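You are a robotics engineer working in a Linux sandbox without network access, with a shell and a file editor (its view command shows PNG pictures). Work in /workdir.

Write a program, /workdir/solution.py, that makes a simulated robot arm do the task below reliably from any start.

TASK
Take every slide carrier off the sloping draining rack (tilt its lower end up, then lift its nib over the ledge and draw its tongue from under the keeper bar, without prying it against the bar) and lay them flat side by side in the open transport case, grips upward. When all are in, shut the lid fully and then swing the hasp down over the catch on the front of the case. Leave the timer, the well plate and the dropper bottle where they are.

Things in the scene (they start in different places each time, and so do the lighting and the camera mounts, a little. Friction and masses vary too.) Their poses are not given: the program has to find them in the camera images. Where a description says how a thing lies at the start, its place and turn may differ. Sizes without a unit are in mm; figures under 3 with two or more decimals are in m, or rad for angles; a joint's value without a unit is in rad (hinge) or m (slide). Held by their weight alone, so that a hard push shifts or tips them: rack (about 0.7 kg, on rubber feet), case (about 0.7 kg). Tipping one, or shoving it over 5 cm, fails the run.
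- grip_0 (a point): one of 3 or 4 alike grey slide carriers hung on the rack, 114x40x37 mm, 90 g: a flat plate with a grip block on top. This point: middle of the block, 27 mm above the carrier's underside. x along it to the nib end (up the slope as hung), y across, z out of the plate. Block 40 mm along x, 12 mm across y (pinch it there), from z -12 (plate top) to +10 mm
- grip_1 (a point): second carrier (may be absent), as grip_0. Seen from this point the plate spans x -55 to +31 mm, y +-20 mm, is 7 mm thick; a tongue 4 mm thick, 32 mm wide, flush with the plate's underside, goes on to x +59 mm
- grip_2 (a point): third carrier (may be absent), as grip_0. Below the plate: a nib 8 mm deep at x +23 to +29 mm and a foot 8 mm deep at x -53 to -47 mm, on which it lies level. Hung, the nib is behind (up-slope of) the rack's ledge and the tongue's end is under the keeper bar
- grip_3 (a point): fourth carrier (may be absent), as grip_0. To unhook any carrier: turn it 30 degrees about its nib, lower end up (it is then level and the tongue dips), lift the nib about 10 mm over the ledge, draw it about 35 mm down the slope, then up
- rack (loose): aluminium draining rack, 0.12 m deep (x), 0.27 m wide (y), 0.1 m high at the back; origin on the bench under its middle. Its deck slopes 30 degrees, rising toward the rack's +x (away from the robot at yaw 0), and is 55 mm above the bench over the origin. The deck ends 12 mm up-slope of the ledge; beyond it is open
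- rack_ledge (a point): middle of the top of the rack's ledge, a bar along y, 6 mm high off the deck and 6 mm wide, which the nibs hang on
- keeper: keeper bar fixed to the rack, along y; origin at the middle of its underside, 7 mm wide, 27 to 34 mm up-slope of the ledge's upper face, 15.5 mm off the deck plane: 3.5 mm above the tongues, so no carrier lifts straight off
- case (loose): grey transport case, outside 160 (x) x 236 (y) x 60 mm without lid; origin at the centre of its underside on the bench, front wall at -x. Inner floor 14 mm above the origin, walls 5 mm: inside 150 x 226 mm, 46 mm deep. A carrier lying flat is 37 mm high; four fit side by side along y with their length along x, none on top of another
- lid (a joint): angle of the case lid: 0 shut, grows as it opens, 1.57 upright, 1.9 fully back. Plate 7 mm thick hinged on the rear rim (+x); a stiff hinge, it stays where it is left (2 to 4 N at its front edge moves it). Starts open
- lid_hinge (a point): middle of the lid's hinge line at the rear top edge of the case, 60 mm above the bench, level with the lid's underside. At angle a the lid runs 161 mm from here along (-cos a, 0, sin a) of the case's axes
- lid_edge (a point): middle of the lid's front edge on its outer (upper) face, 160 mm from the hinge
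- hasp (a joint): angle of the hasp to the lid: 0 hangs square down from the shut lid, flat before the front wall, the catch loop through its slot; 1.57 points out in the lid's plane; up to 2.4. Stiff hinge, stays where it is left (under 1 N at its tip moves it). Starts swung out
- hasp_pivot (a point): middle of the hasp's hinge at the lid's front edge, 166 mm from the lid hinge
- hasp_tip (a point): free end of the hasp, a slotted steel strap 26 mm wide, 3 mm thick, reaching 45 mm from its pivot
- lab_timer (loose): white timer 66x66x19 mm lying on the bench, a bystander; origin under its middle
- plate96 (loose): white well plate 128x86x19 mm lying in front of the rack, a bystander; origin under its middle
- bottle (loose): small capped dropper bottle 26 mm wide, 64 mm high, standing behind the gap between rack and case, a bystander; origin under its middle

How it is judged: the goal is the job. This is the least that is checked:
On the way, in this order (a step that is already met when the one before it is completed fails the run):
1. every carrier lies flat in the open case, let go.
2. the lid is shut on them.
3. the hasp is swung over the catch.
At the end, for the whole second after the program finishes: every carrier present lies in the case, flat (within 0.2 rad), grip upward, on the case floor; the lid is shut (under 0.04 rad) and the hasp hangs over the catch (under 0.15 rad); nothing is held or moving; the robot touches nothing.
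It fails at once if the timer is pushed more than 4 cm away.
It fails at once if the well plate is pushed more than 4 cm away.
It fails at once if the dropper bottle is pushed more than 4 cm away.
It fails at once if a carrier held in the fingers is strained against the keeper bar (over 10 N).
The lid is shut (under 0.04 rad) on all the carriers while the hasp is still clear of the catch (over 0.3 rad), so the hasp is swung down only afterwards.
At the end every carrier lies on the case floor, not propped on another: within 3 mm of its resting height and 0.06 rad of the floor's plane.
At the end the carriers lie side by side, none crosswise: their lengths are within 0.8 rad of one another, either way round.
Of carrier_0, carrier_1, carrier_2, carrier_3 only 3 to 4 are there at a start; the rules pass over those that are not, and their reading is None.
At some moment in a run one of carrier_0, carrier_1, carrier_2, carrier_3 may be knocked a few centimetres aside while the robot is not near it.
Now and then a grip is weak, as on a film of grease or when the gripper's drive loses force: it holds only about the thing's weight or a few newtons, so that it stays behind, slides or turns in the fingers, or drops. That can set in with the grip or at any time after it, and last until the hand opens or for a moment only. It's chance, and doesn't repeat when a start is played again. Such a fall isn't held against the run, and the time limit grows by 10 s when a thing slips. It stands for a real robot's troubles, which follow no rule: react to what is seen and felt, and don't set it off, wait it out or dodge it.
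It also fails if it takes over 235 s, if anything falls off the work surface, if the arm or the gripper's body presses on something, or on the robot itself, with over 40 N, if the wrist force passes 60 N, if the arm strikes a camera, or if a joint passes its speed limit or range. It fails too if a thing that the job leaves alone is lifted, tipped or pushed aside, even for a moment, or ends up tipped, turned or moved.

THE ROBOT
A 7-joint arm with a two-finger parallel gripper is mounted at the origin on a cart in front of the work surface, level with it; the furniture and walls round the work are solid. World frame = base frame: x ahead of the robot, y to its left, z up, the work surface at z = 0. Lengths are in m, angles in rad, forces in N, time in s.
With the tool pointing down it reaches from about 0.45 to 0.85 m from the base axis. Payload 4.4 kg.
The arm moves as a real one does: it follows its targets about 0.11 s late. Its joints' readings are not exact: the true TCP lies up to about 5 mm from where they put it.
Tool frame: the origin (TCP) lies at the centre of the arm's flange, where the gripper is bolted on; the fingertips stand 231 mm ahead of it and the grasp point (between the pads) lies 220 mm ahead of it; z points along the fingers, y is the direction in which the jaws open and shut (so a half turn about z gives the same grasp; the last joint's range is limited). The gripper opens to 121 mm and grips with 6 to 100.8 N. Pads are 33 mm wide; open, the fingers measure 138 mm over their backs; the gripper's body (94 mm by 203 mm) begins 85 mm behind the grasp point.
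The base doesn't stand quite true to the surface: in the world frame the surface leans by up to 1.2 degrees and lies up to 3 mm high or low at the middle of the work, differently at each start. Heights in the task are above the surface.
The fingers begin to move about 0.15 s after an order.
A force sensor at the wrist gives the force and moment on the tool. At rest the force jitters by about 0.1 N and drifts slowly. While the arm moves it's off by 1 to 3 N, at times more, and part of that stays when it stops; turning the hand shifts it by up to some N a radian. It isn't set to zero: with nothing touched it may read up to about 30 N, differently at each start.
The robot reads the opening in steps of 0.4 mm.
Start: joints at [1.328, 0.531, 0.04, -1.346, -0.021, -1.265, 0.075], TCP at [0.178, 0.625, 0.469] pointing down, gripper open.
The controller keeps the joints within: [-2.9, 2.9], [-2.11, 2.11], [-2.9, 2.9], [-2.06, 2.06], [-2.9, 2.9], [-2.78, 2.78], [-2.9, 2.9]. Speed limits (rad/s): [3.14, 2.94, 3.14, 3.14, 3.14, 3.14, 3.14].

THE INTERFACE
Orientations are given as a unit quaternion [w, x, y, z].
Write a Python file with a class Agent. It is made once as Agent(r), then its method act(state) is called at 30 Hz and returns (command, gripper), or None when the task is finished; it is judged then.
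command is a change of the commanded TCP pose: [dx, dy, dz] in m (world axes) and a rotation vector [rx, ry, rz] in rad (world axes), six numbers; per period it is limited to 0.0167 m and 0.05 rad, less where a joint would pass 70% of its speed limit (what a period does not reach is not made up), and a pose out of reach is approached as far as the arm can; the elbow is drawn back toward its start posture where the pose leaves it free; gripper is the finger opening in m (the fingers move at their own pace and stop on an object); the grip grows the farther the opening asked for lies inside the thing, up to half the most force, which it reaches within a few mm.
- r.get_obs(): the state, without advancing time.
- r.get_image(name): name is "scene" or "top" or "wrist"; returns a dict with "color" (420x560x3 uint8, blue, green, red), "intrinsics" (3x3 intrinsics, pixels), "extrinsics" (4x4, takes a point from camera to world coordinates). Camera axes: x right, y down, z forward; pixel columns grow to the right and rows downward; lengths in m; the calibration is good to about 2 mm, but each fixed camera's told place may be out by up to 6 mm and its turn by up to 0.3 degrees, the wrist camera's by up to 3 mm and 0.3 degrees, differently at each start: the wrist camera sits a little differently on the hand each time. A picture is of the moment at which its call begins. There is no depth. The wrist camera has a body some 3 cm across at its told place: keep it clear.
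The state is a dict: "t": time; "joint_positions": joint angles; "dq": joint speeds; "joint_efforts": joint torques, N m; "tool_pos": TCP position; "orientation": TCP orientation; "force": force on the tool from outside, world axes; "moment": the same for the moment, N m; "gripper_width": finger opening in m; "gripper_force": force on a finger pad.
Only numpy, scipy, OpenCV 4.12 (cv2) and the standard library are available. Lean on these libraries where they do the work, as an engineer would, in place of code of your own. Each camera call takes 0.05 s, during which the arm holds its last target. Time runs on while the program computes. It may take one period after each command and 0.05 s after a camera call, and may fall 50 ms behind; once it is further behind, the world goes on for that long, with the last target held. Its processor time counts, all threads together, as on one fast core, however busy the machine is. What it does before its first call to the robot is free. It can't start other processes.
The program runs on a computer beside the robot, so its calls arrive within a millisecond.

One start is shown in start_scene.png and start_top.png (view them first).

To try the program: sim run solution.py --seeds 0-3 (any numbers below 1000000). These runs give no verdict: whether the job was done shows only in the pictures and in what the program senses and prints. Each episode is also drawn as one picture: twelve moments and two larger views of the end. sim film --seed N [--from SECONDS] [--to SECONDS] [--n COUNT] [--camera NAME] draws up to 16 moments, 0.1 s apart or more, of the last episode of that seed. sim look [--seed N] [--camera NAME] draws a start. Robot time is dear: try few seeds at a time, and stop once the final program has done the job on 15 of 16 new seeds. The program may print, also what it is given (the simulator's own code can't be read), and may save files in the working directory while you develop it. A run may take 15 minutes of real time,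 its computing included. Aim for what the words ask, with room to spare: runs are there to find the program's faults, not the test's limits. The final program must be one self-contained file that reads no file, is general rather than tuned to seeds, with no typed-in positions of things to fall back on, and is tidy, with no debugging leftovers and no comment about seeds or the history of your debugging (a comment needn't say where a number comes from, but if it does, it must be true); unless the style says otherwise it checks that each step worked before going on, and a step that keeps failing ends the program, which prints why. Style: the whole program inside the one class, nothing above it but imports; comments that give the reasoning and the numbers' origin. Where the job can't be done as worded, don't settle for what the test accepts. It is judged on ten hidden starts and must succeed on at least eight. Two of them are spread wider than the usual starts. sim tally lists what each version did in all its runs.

View /workdir/start_scene.png

View /workdir/start_top.png

```bash
cd /workdir; ls -la; sim --help; sim run --help; sim look --help; sim film --help; nproc; python3 -c "import numpy, scipy, cv2; print(numpy.__version__, scipy.__version__, cv2.__version__)"
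```

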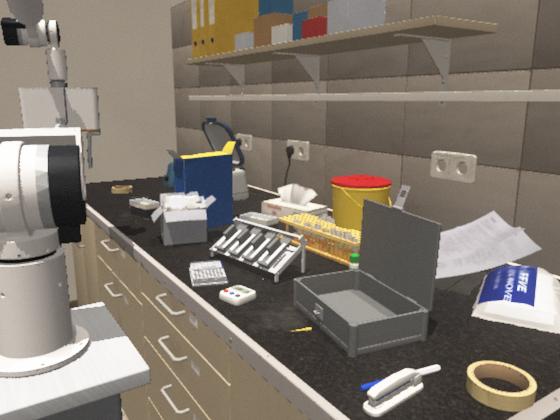

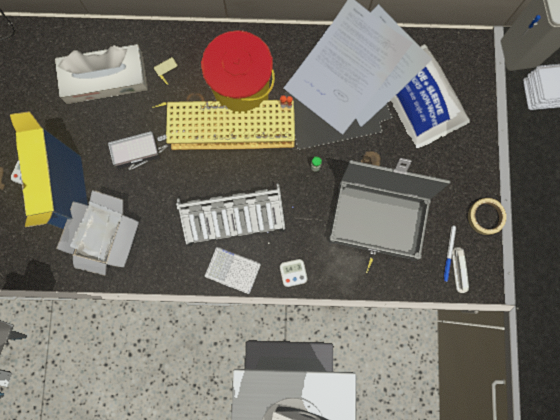

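```text
total 772
drwxr-xr-x  3 agent agent   4096 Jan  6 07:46 .
drwxr-xr-x 23 root  root    4096 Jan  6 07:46 ..
drwxr-xr-x  2 agent agent   4096 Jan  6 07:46 pics
-rw-r--r--  1 agent agent 381503 Jan  1  1970 start_scene.png
-rw-r--r--  1 agent agent 390594 Jan  1  1970 start_top.png
usage: sim [-h] {run,look,film,tally} ...

positional arguments:
  {run,look,film,tally}

options:
  -h, --help            show this help message and exit
usage: sim run [-h] [--seeds SEEDS] [--film] program

positional arguments:
  program

options:
  -h, --help     show this help message and exit
  --seeds SEEDS
  --film
usage: sim look [-h] [--seed SEED] [--camera CAMERA]

options:
  -h, --help       show this help message and exit
  --seed SEED
  --camera CAMERA
usage: sim film [-h] [--seed SEED] [--from START] [--to STOP] [--n N]
                [--camera CAMERA]

options:
  -h, --help       show this help message and exit
  --seed SEED
  --from START
  --to STOP
  --n N
  --camera CAMERA
4
2.3.5 1.16.1 4.12.0
```

```bash
cd /workdir; sim tally; for s in 1 2 3 4 5 6; do sim look --seed $s --camera top; done; sim look --seed 1 --camera wrist; sim look --seed 1; ls pics
```

```text
no runs yet
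picture: /workdir/pics/look_1.png
picture: /workdir/pics/look_2.png
picture: /workdir/pics/look_3.png
picture: /workdir/pics/look_4.png
picture: /workdir/pics/look_5.png
picture: /workdir/pics/look_6.png
picture: /workdir/pics/look_7.png
picture: /workdir/pics/look_8.png
look_1.png
look_2.png
look_3.png
look_4.png
look_5.png
look_6.png
look_7.png
look_8.png
```

```bash
cd /workdir; python3 -c "
import cv2, numpy as np
ims=[cv2.imread(f'pics/look_{i}.png') for i in range(1,9)]
print([i.shape for i in ims])
cv2.imwrite('m.png',np.vstack([np.hstack(ims[0:3]),np.hstack(ims[3:6])]))
"
```

View /workdir/m.png

View /workdir/pics/look_7.png

```text
[(420, 560, 3), (420, 560, 3), (420, 560, 3), (420, 560, 3), (420, 560, 3), (420, 560, 3), (420, 560, 3), (420, 560, 3)]
```

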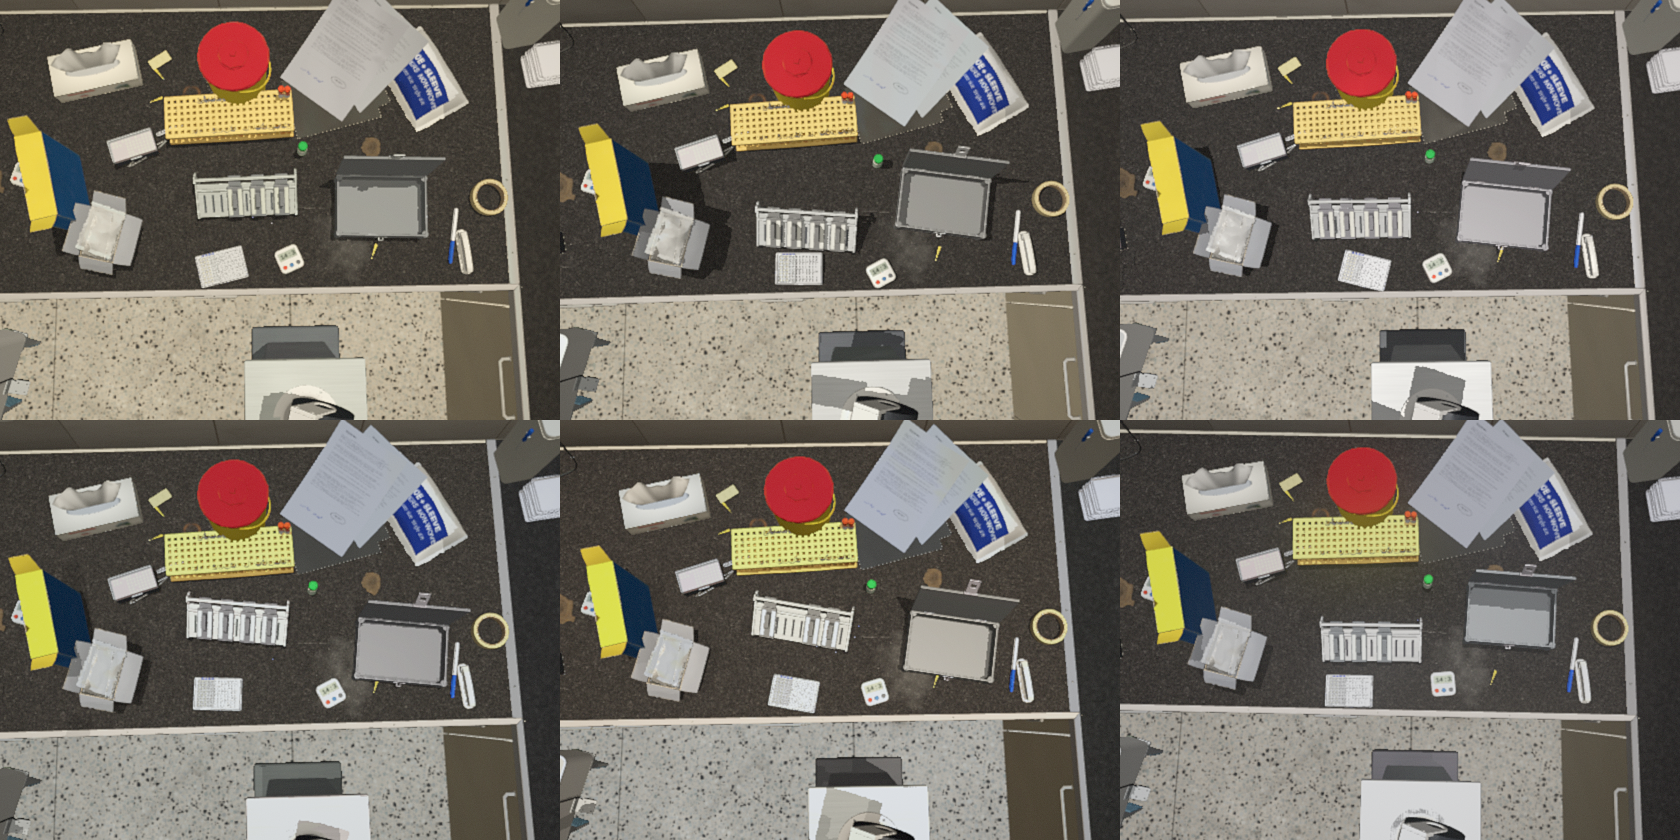

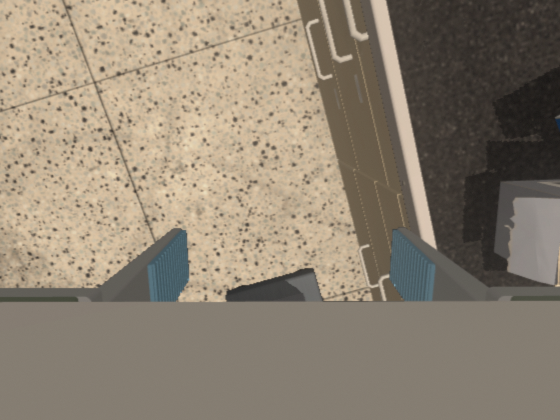

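```bash
cd /workdir; mkdir -p d; cat > probe0.py <<'E'
import numpy as np, cv2, pickle
from scipy.spatial.transform import Rotation as R
np.set_printoptions(precision=4,suppress=True,linewidth=150)
class Agent:
    def __init__(s,r):
        s.r=r
        o=r.get_obs(); print(o)
        for n in ['top','scene','wrist']:
            im=r.get_image(n); print(n,im['intrinsics'],im['extrinsics'],sep='\n')
        q=o['orientation']; Rm=R.from_quat([*q[1:],q[0]]).as_matrix()
        T=np.eye(4);T[:3,:3]=Rm;T[:3,3]=o['tool_pos']
        print(T); print(np.linalg.inv(T)@im['extrinsics'])
    def act(s,st):
        return None
E
sim run probe0.py --seeds 1
```

```text
seed 1: ran (1.45 s)
  peaks (forces smoothed over 0.04 s; joint_speed as a share of its limit): {'wrist_N': 0.03, 'joint_speed': 0.0}
  printed:
    {'t': 0.0, 'joint_positions': array([ 1.3283,  0.5312,  0.0404, -1.3465, -0.0213, -1.265 ,  0.0754]), 'dq': array([-0.0023, -0.0001,  0.0028,  0.0022,  0.0018,  0.0028,  0.0008]), 'joint_efforts': array([ -0.8228, -49.8022,  -2.382 ,  16.8353,  -1.0662,   0.0369,   0.0343]), 'tool_pos': array([0.1775, 0.6251, 0.4692]), 'orientation': array([ 0.0002,  0.7978,  0.6029, -0.0003]), 'force': array([ 0.834 , -5.7503, -2.5522]), 'moment': array([-0.0593,  0.0054, -0.0594]), 'gripper_force': 0.0, 'gripper_width': 0.12096000000000001}
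    top
    [[543.4307   0.     281.8405]
     [  0.     543.4307 208.1805]
     [  0.       0.       1.    ]]
    [[-0.0191 -0.9934  0.1133  0.3796]
     [-0.9998  0.0183 -0.0078  0.0713]
     [ 0.0056 -0.1135 -0.9935  1.4693]
     [ 0.      0.      0.      1.    ]]
    scene
    [[476.9977   0.     275.004 ]
     [  0.     476.9977 207.0157]
     [  0.       0.       1.    ]]
    [[ 0.8346 -0.1465  0.531  -0.0341]
     [-0.5506 -0.1933  0.8121 -0.8524]
     [-0.0163 -0.9702 -0.242   0.4415]
     [ 0.      0.      0.      1.    ]]
    wrist
    [[370.8298   0.     283.8081]
     [  0.     370.8298 209.4016]
     [  0.       0.       1.    ]]
    [[ 0.9618 -0.2661 -0.0639  0.1928]
     [-0.2737 -0.936  -0.2212  0.6998]
     [-0.001   0.2302 -0.9731  0.4482]
     [ 0.      0.      0.      1.    ]]
    [[ 0.2731  0.962  -0.0003  0.1775]
     [ 0.962  -0.2731 -0.0006  0.6251]
     [-0.0007 -0.0001 -1.      0.4692]
     [ 0.      0.      0.      1.    ]]
    [[-0.0006 -0.9733 -0.2295  0.076 ]
     [ 1.     -0.0004 -0.0009 -0.0057]
     [ 0.0008 -0.2295  0.9733  0.0209]
     [ 0.      0.      0.      1.    ]]
1 run
```

```bash
cd /workdir; cat > probe1.py <<'E'
import numpy as np, cv2, pickle
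from scipy.spatial.transform import Rotation as R
np.set_printoptions(precision=4,suppress=True,linewidth=150)
def ori(yaw,tilt,roll=0):
    return R.from_euler('z',yaw)*R.from_euler('y',-tilt)*R.from_euler('x',roll)*R.from_euler('x',np.pi)
class Agent:
    def __init__(s,r):
        s.r=r; s.g=s.run(); s.w=0.121; s.log=[]; s.ims=[]
    def act(s,st):
        s.st=st; s.log.append(st)
        c=next(s.g,None)
        if c is None:
            pickle.dump((s.log,s.ims),open('d/probe1.pkl','wb')); return None
        return c,s.w
    def move(s,tip,Rt,v=0.3):
        z=np.array([0,0,.22]); p0=s.p+s.R.apply(z); R0=s.R
        rv=(Rt*R0.inv()).as_rotvec()
        n=int(30*max(1.5*np.linalg.norm(tip-p0)/v,1.5*np.linalg.norm(rv)/0.9,0.3))
        for i in range(1,n+1):
            u=i/n;u=u*u*(3-2*u)
            Rn=R.from_rotvec(rv*u)*R0; p=p0+(tip-p0)*u-Rn.apply(z)
            yield np.r_[p-s.p,(Rn*s.R.inv()).as_rotvec()]
            s.p=p;s.R=Rn
        for i in range(12): yield np.zeros(6)
        q=s.st['orientation']
        print('err',s.st['tool_pos']-s.p,(R.from_quat([*q[1:],q[0]])*s.R.inv()).as_rotvec(),s.st['joint_positions'],s.st['force'])
    def snap(s,n='wrist'):
        st=s.r.get_obs(); im=s.r.get_image(n); s.ims.append((n,im,st)); cv2.imwrite(f'd/p{len(s.ims)-1}.png',im['color'])
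    def run(s):
        q=s.st['orientation']; s.R=R.from_quat([*q[1:],q[0]]); s.p=s.st['tool_pos'].copy()
        s.snap('top'); s.snap('scene'); s.snap()
        A=np.array
        yield from s.move(A([.45,.35,.32]),ori(0.5,0))
        yield from s.move(A([.54,.153,.22]),ori(0,0)); s.snap()
        yield from s.move(A([.50,.153,.19]),ori(0,.52)); s.snap()
        s.w=0.04
        yield from s.move(A([.535,.153,.125]),ori(0,.52)); s.snap()
        yield from s.move(A([.535,.153,.135]),ori(0,0)); s.snap()
        s.w=0.0
        yield from s.move(A([.52,.153,.15]),ori(0,0.3,0.5)); s.snap()
        s.w=0.121
        yield from s.move(A([.47,.0,.25]),ori(0,0.0)); s.snap()
        yield from s.move(A([.47,-.2,.25]),ori(0,0.0)); s.snap()
        yield from s.move(A([.47,-.2,.25]),ori(0,0.5)); s.snap()
        yield from s.move(A([.48,-.2,.14]),ori(0,0.3)); s.snap(); s.snap('scene')
        yield from s.move(A([.42,-.2,.08]),ori(0,0.6)); s.snap(); s.snap('scene'); s.snap('top')
E
sim run probe1.py --seeds 1; python3 -c "
import cv2, numpy as np
ims=[cv2.imread(f'd/p{i}.png') for i in range(3,15)]
cv2.imwrite('m.png',np.vstack([np.hstack(ims[i:i+3]) for i in range(0,12,3)]))
"
```

View /workdir/m.png

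```text
seed 1: ran (16.53 s)
  peaks (forces smoothed over 0.04 s; joint_speed as a share of its limit): {'wrist_N': 3.16, 'joint_speed': 0.69}
  printed:
    err [-0.0002  0.0009  0.0003] [ 0.0005 -0.0004  0.001 ] [ 0.84    0.385  -0.1635 -1.4152  0.0629 -1.3458  0.1733] [-2.23   -6.2159 -2.7007]
    err [-0.0001  0.001   0.0004] [ 0.0004 -0.0008  0.0012] [ 0.5012  0.4509 -0.2261 -1.5922  0.1095 -1.1101  0.2471] [-3.7621 -5.4683 -2.3465]
    err [ 0.0082 -0.0004  0.0036] [0.0031 0.0354 0.0001] [ 1.2119  0.4606 -0.8747 -2.0546  0.4051 -0.3547  0.1209] [-4.689  -5.8277 -3.6578]
    err [0.0084 0.0001 0.0041] [0.0024 0.0339 0.0002] [ 0.972   0.5492 -0.6642 -2.0528  0.58   -0.2227 -0.0819] [-4.9821 -5.2764 -3.9753]
    err [0.0081 0.001  0.0041] [0.0017 0.0343 0.0008] [ 0.6473  0.635  -0.4858 -1.6087  0.3435 -1.017   0.049 ] [-3.7816 -5.6035 -2.7455]
    err [0.0082 0.0001 0.0037] [-0.0042  0.0303  0.0159] [ 0.0965  0.3904 -0.13   -1.979   0.8943 -0.7408 -0.7741] [-3.8935 -6.4951 -4.9391]
    err [0.0086 0.0005 0.0034] [ 0.0016  0.0349 -0.0001] [ 0.3477  0.3137 -0.3462 -1.721   0.1167 -1.162  -0.033 ] [-3.4016 -5.6989 -2.4523]
    err [0.0089 0.0011 0.0037] [0.0015 0.0345 0.0015] [-0.1144  0.3678 -0.2777 -1.6356  0.0943 -1.1854 -0.4145] [-3.5217 -5.7572 -2.7524]
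    err [0.0085 0.0003 0.0033] [0.0014 0.0355 0.0008] [-0.2312  0.1237 -0.2729 -2.0171  0.4295 -0.6337 -0.7963] [-4.5413 -5.7153 -3.7987]
    err [ 0.008  -0.0001  0.0048] [ 0.0007  0.0321 -0.0012] [-0.1938  0.3609 -0.2587 -1.9912  0.3685 -0.5849 -0.7107] [-4.2016 -5.417  -3.1293]
    err [0.0645 0.0016 0.0426] [0.0394 0.2209 0.0018] [ 0.0896  0.6369 -0.8943 -2.0537  1.2532 -0.7754 -1.6197] [-4.4355 -6.0884 -3.2646]
seed 1 drawn, picture: /workdir/pics/film_2_1.png
1 run
```

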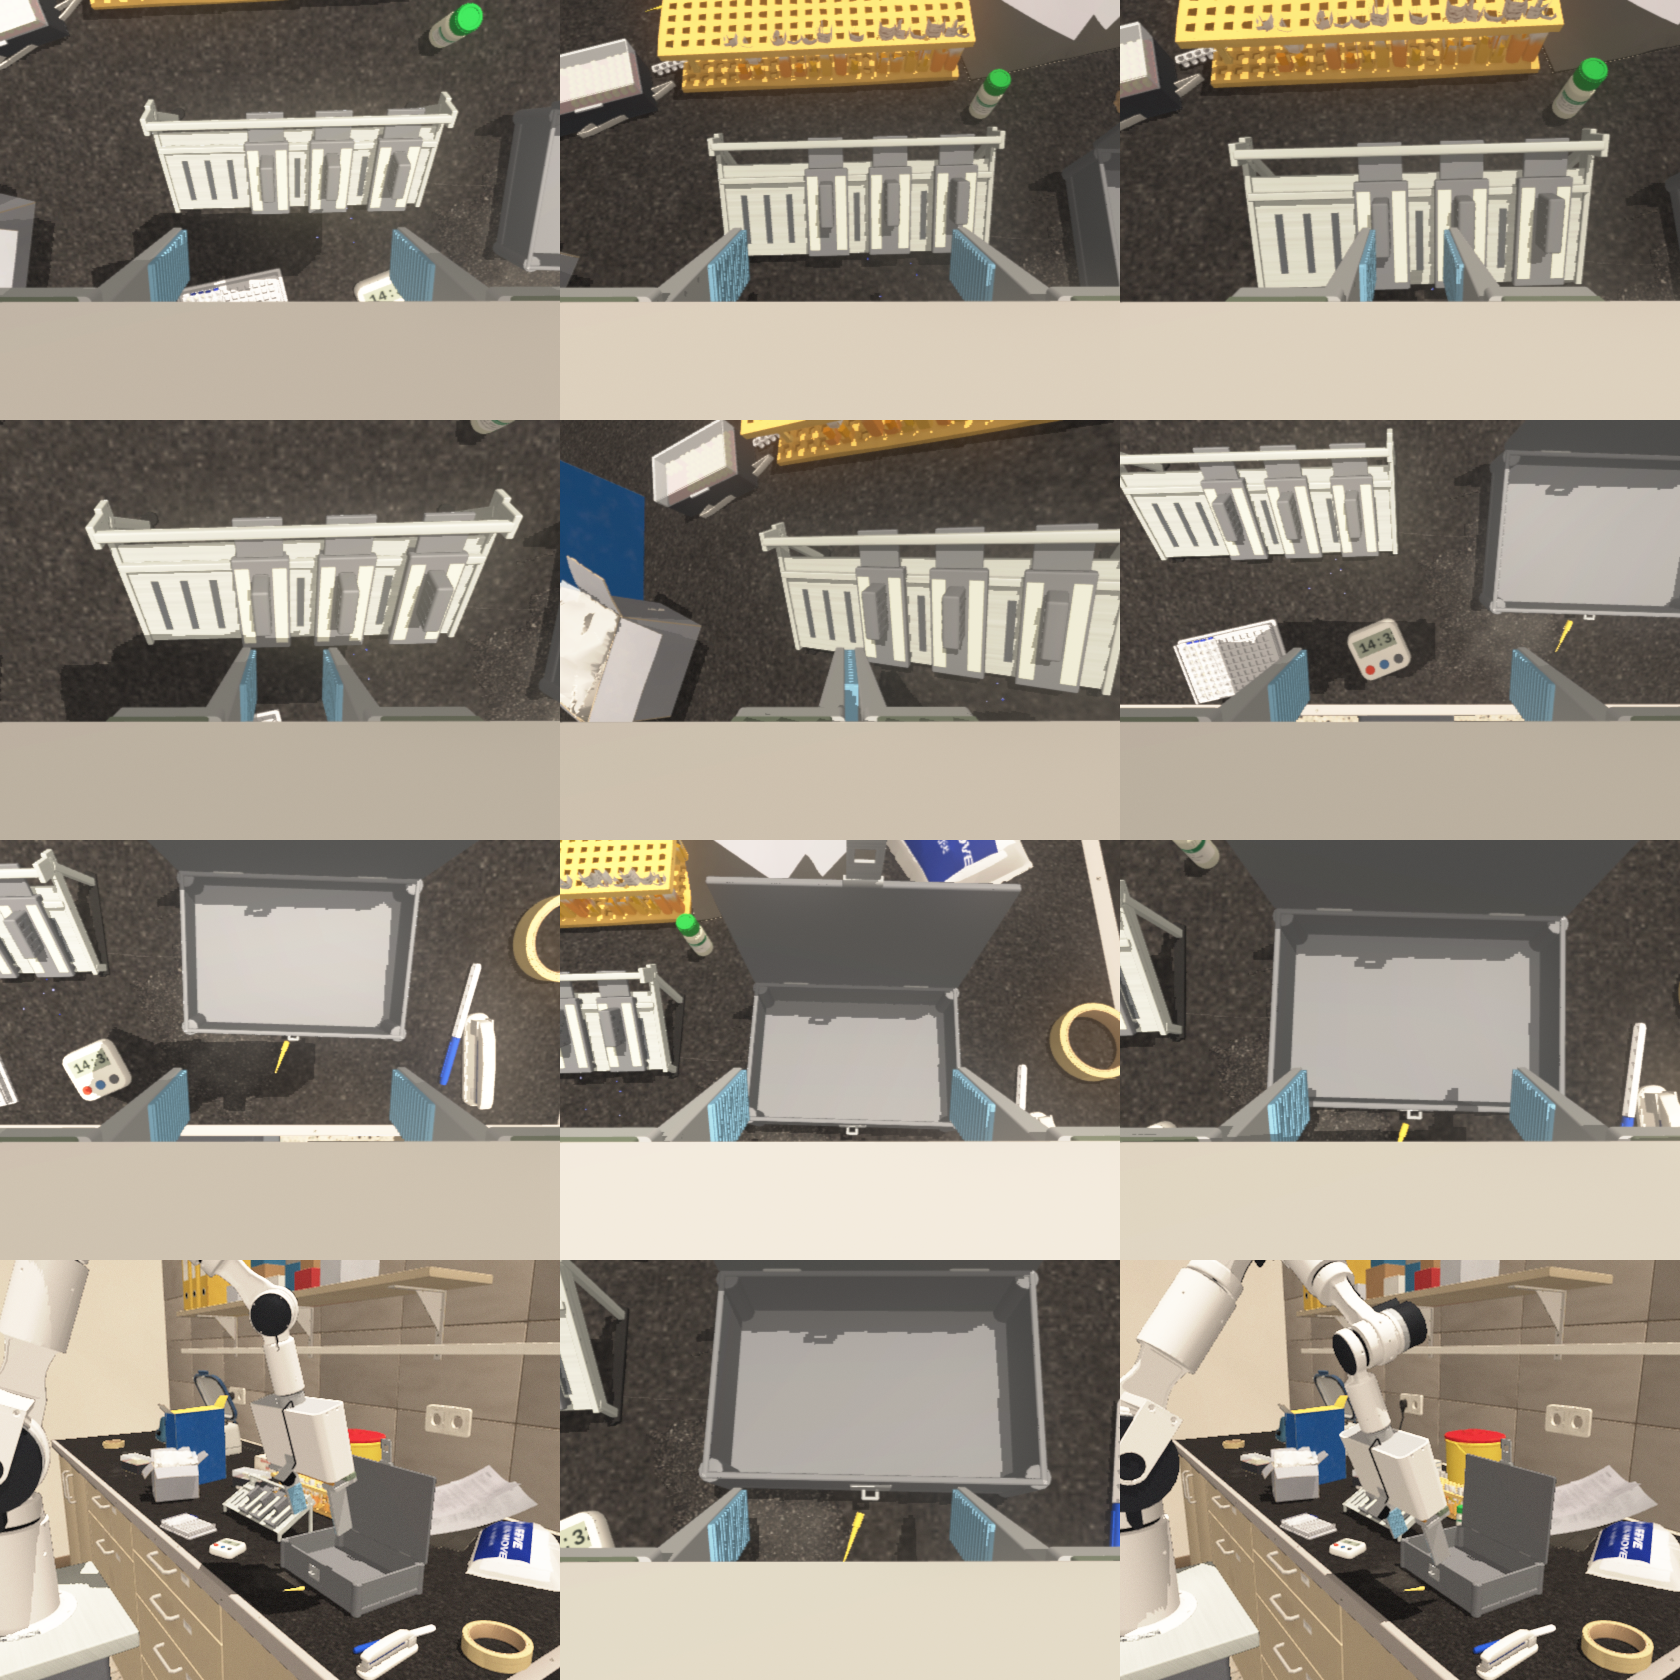

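```bash
cd /workdir; cat > fitk.py <<'E'
import numpy as np,pickle
from scipy.spatial.transform import Rotation as R
from scipy.optimize import least_squares
np.set_printoptions(precision=5,suppress=True,linewidth=150)
log,ims=pickle.load(open('d/probe1.pkl','rb'))
log=log[::5]
Q=np.array([l['joint_positions'] for l in log]);P=np.array([l['tool_pos'] for l in log]);O=R.from_quat([[*l['orientation'][1:],l['orientation'][0]] for l in log])
import itertools
def fk(Q,sg,off):
    Rm=R.identity(len(Q));p=np.zeros((len(Q),3))
    for i,a in enumerate('zyzyzyz'):
        p=p+Rm.apply(off[i]); Rm=Rm*R.from_euler(a,sg[i]*Q[:,i])
    return p+Rm.apply(off[7]),Rm
best=[]
for sg in itertools.product([1,-1],repeat=7):
    _,Rm=fk(Q,sg,np.zeros((8,3)))
    d=Rm.inv()*O; best.append(((d*d.mean().inv()).magnitude().mean(),sg,d.mean().as_rotvec()))
best.sort(key=lambda x:x[0]);print(best[:3])
sg=best[0][1]
def res(x): return np.r_[(fk(Q,sg,x.reshape(8,3))[0]-P).ravel(),x*1e-4]
r=least_squares(res,np.zeros(24));print(r.x.reshape(8,3),np.abs(r.fun).max())
E
python3 fitk.py; python3 -c "
import cv2, numpy as np
a=cv2.imread('d/p5.png')[110:310,90:510];b=cv2.imread('d/p7.png')[90:290,140:560]
cv2.imwrite('m.png',cv2.resize(np.vstack([a,b]),None,fx=4,fy=4,interpolation=cv2.INTER_CUBIC))
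"
```

View /workdir/m.png

```text
[(np.float64(2.1308920587706512e-16), (1, 1, 1, -1, 1, -1, 1), array([0.     , 0.     , 3.14159])), (np.float64(0.3435369616373991), (1, -1, 1, -1, 1, -1, 1), array([ 1.07984, -0.40607,  2.90915])), (np.float64(0.38912811429649813), (1, 1, -1, -1, 1, -1, 1), array([ 0.19034,  0.4325 , -2.57999]))]
[[-0.       0.       0.14349]
 [ 0.       0.04134  0.14349]
 [-0.       0.04134  0.26048]
 [ 0.      -0.03516  0.26048]
 [-0.      -0.03516  0.20004]
 [ 0.      -0.02522  0.20004]
 [-0.      -0.02522  0.0724 ]
 [-0.      -0.       0.0724 ]] 2.604849942798056e-05
```

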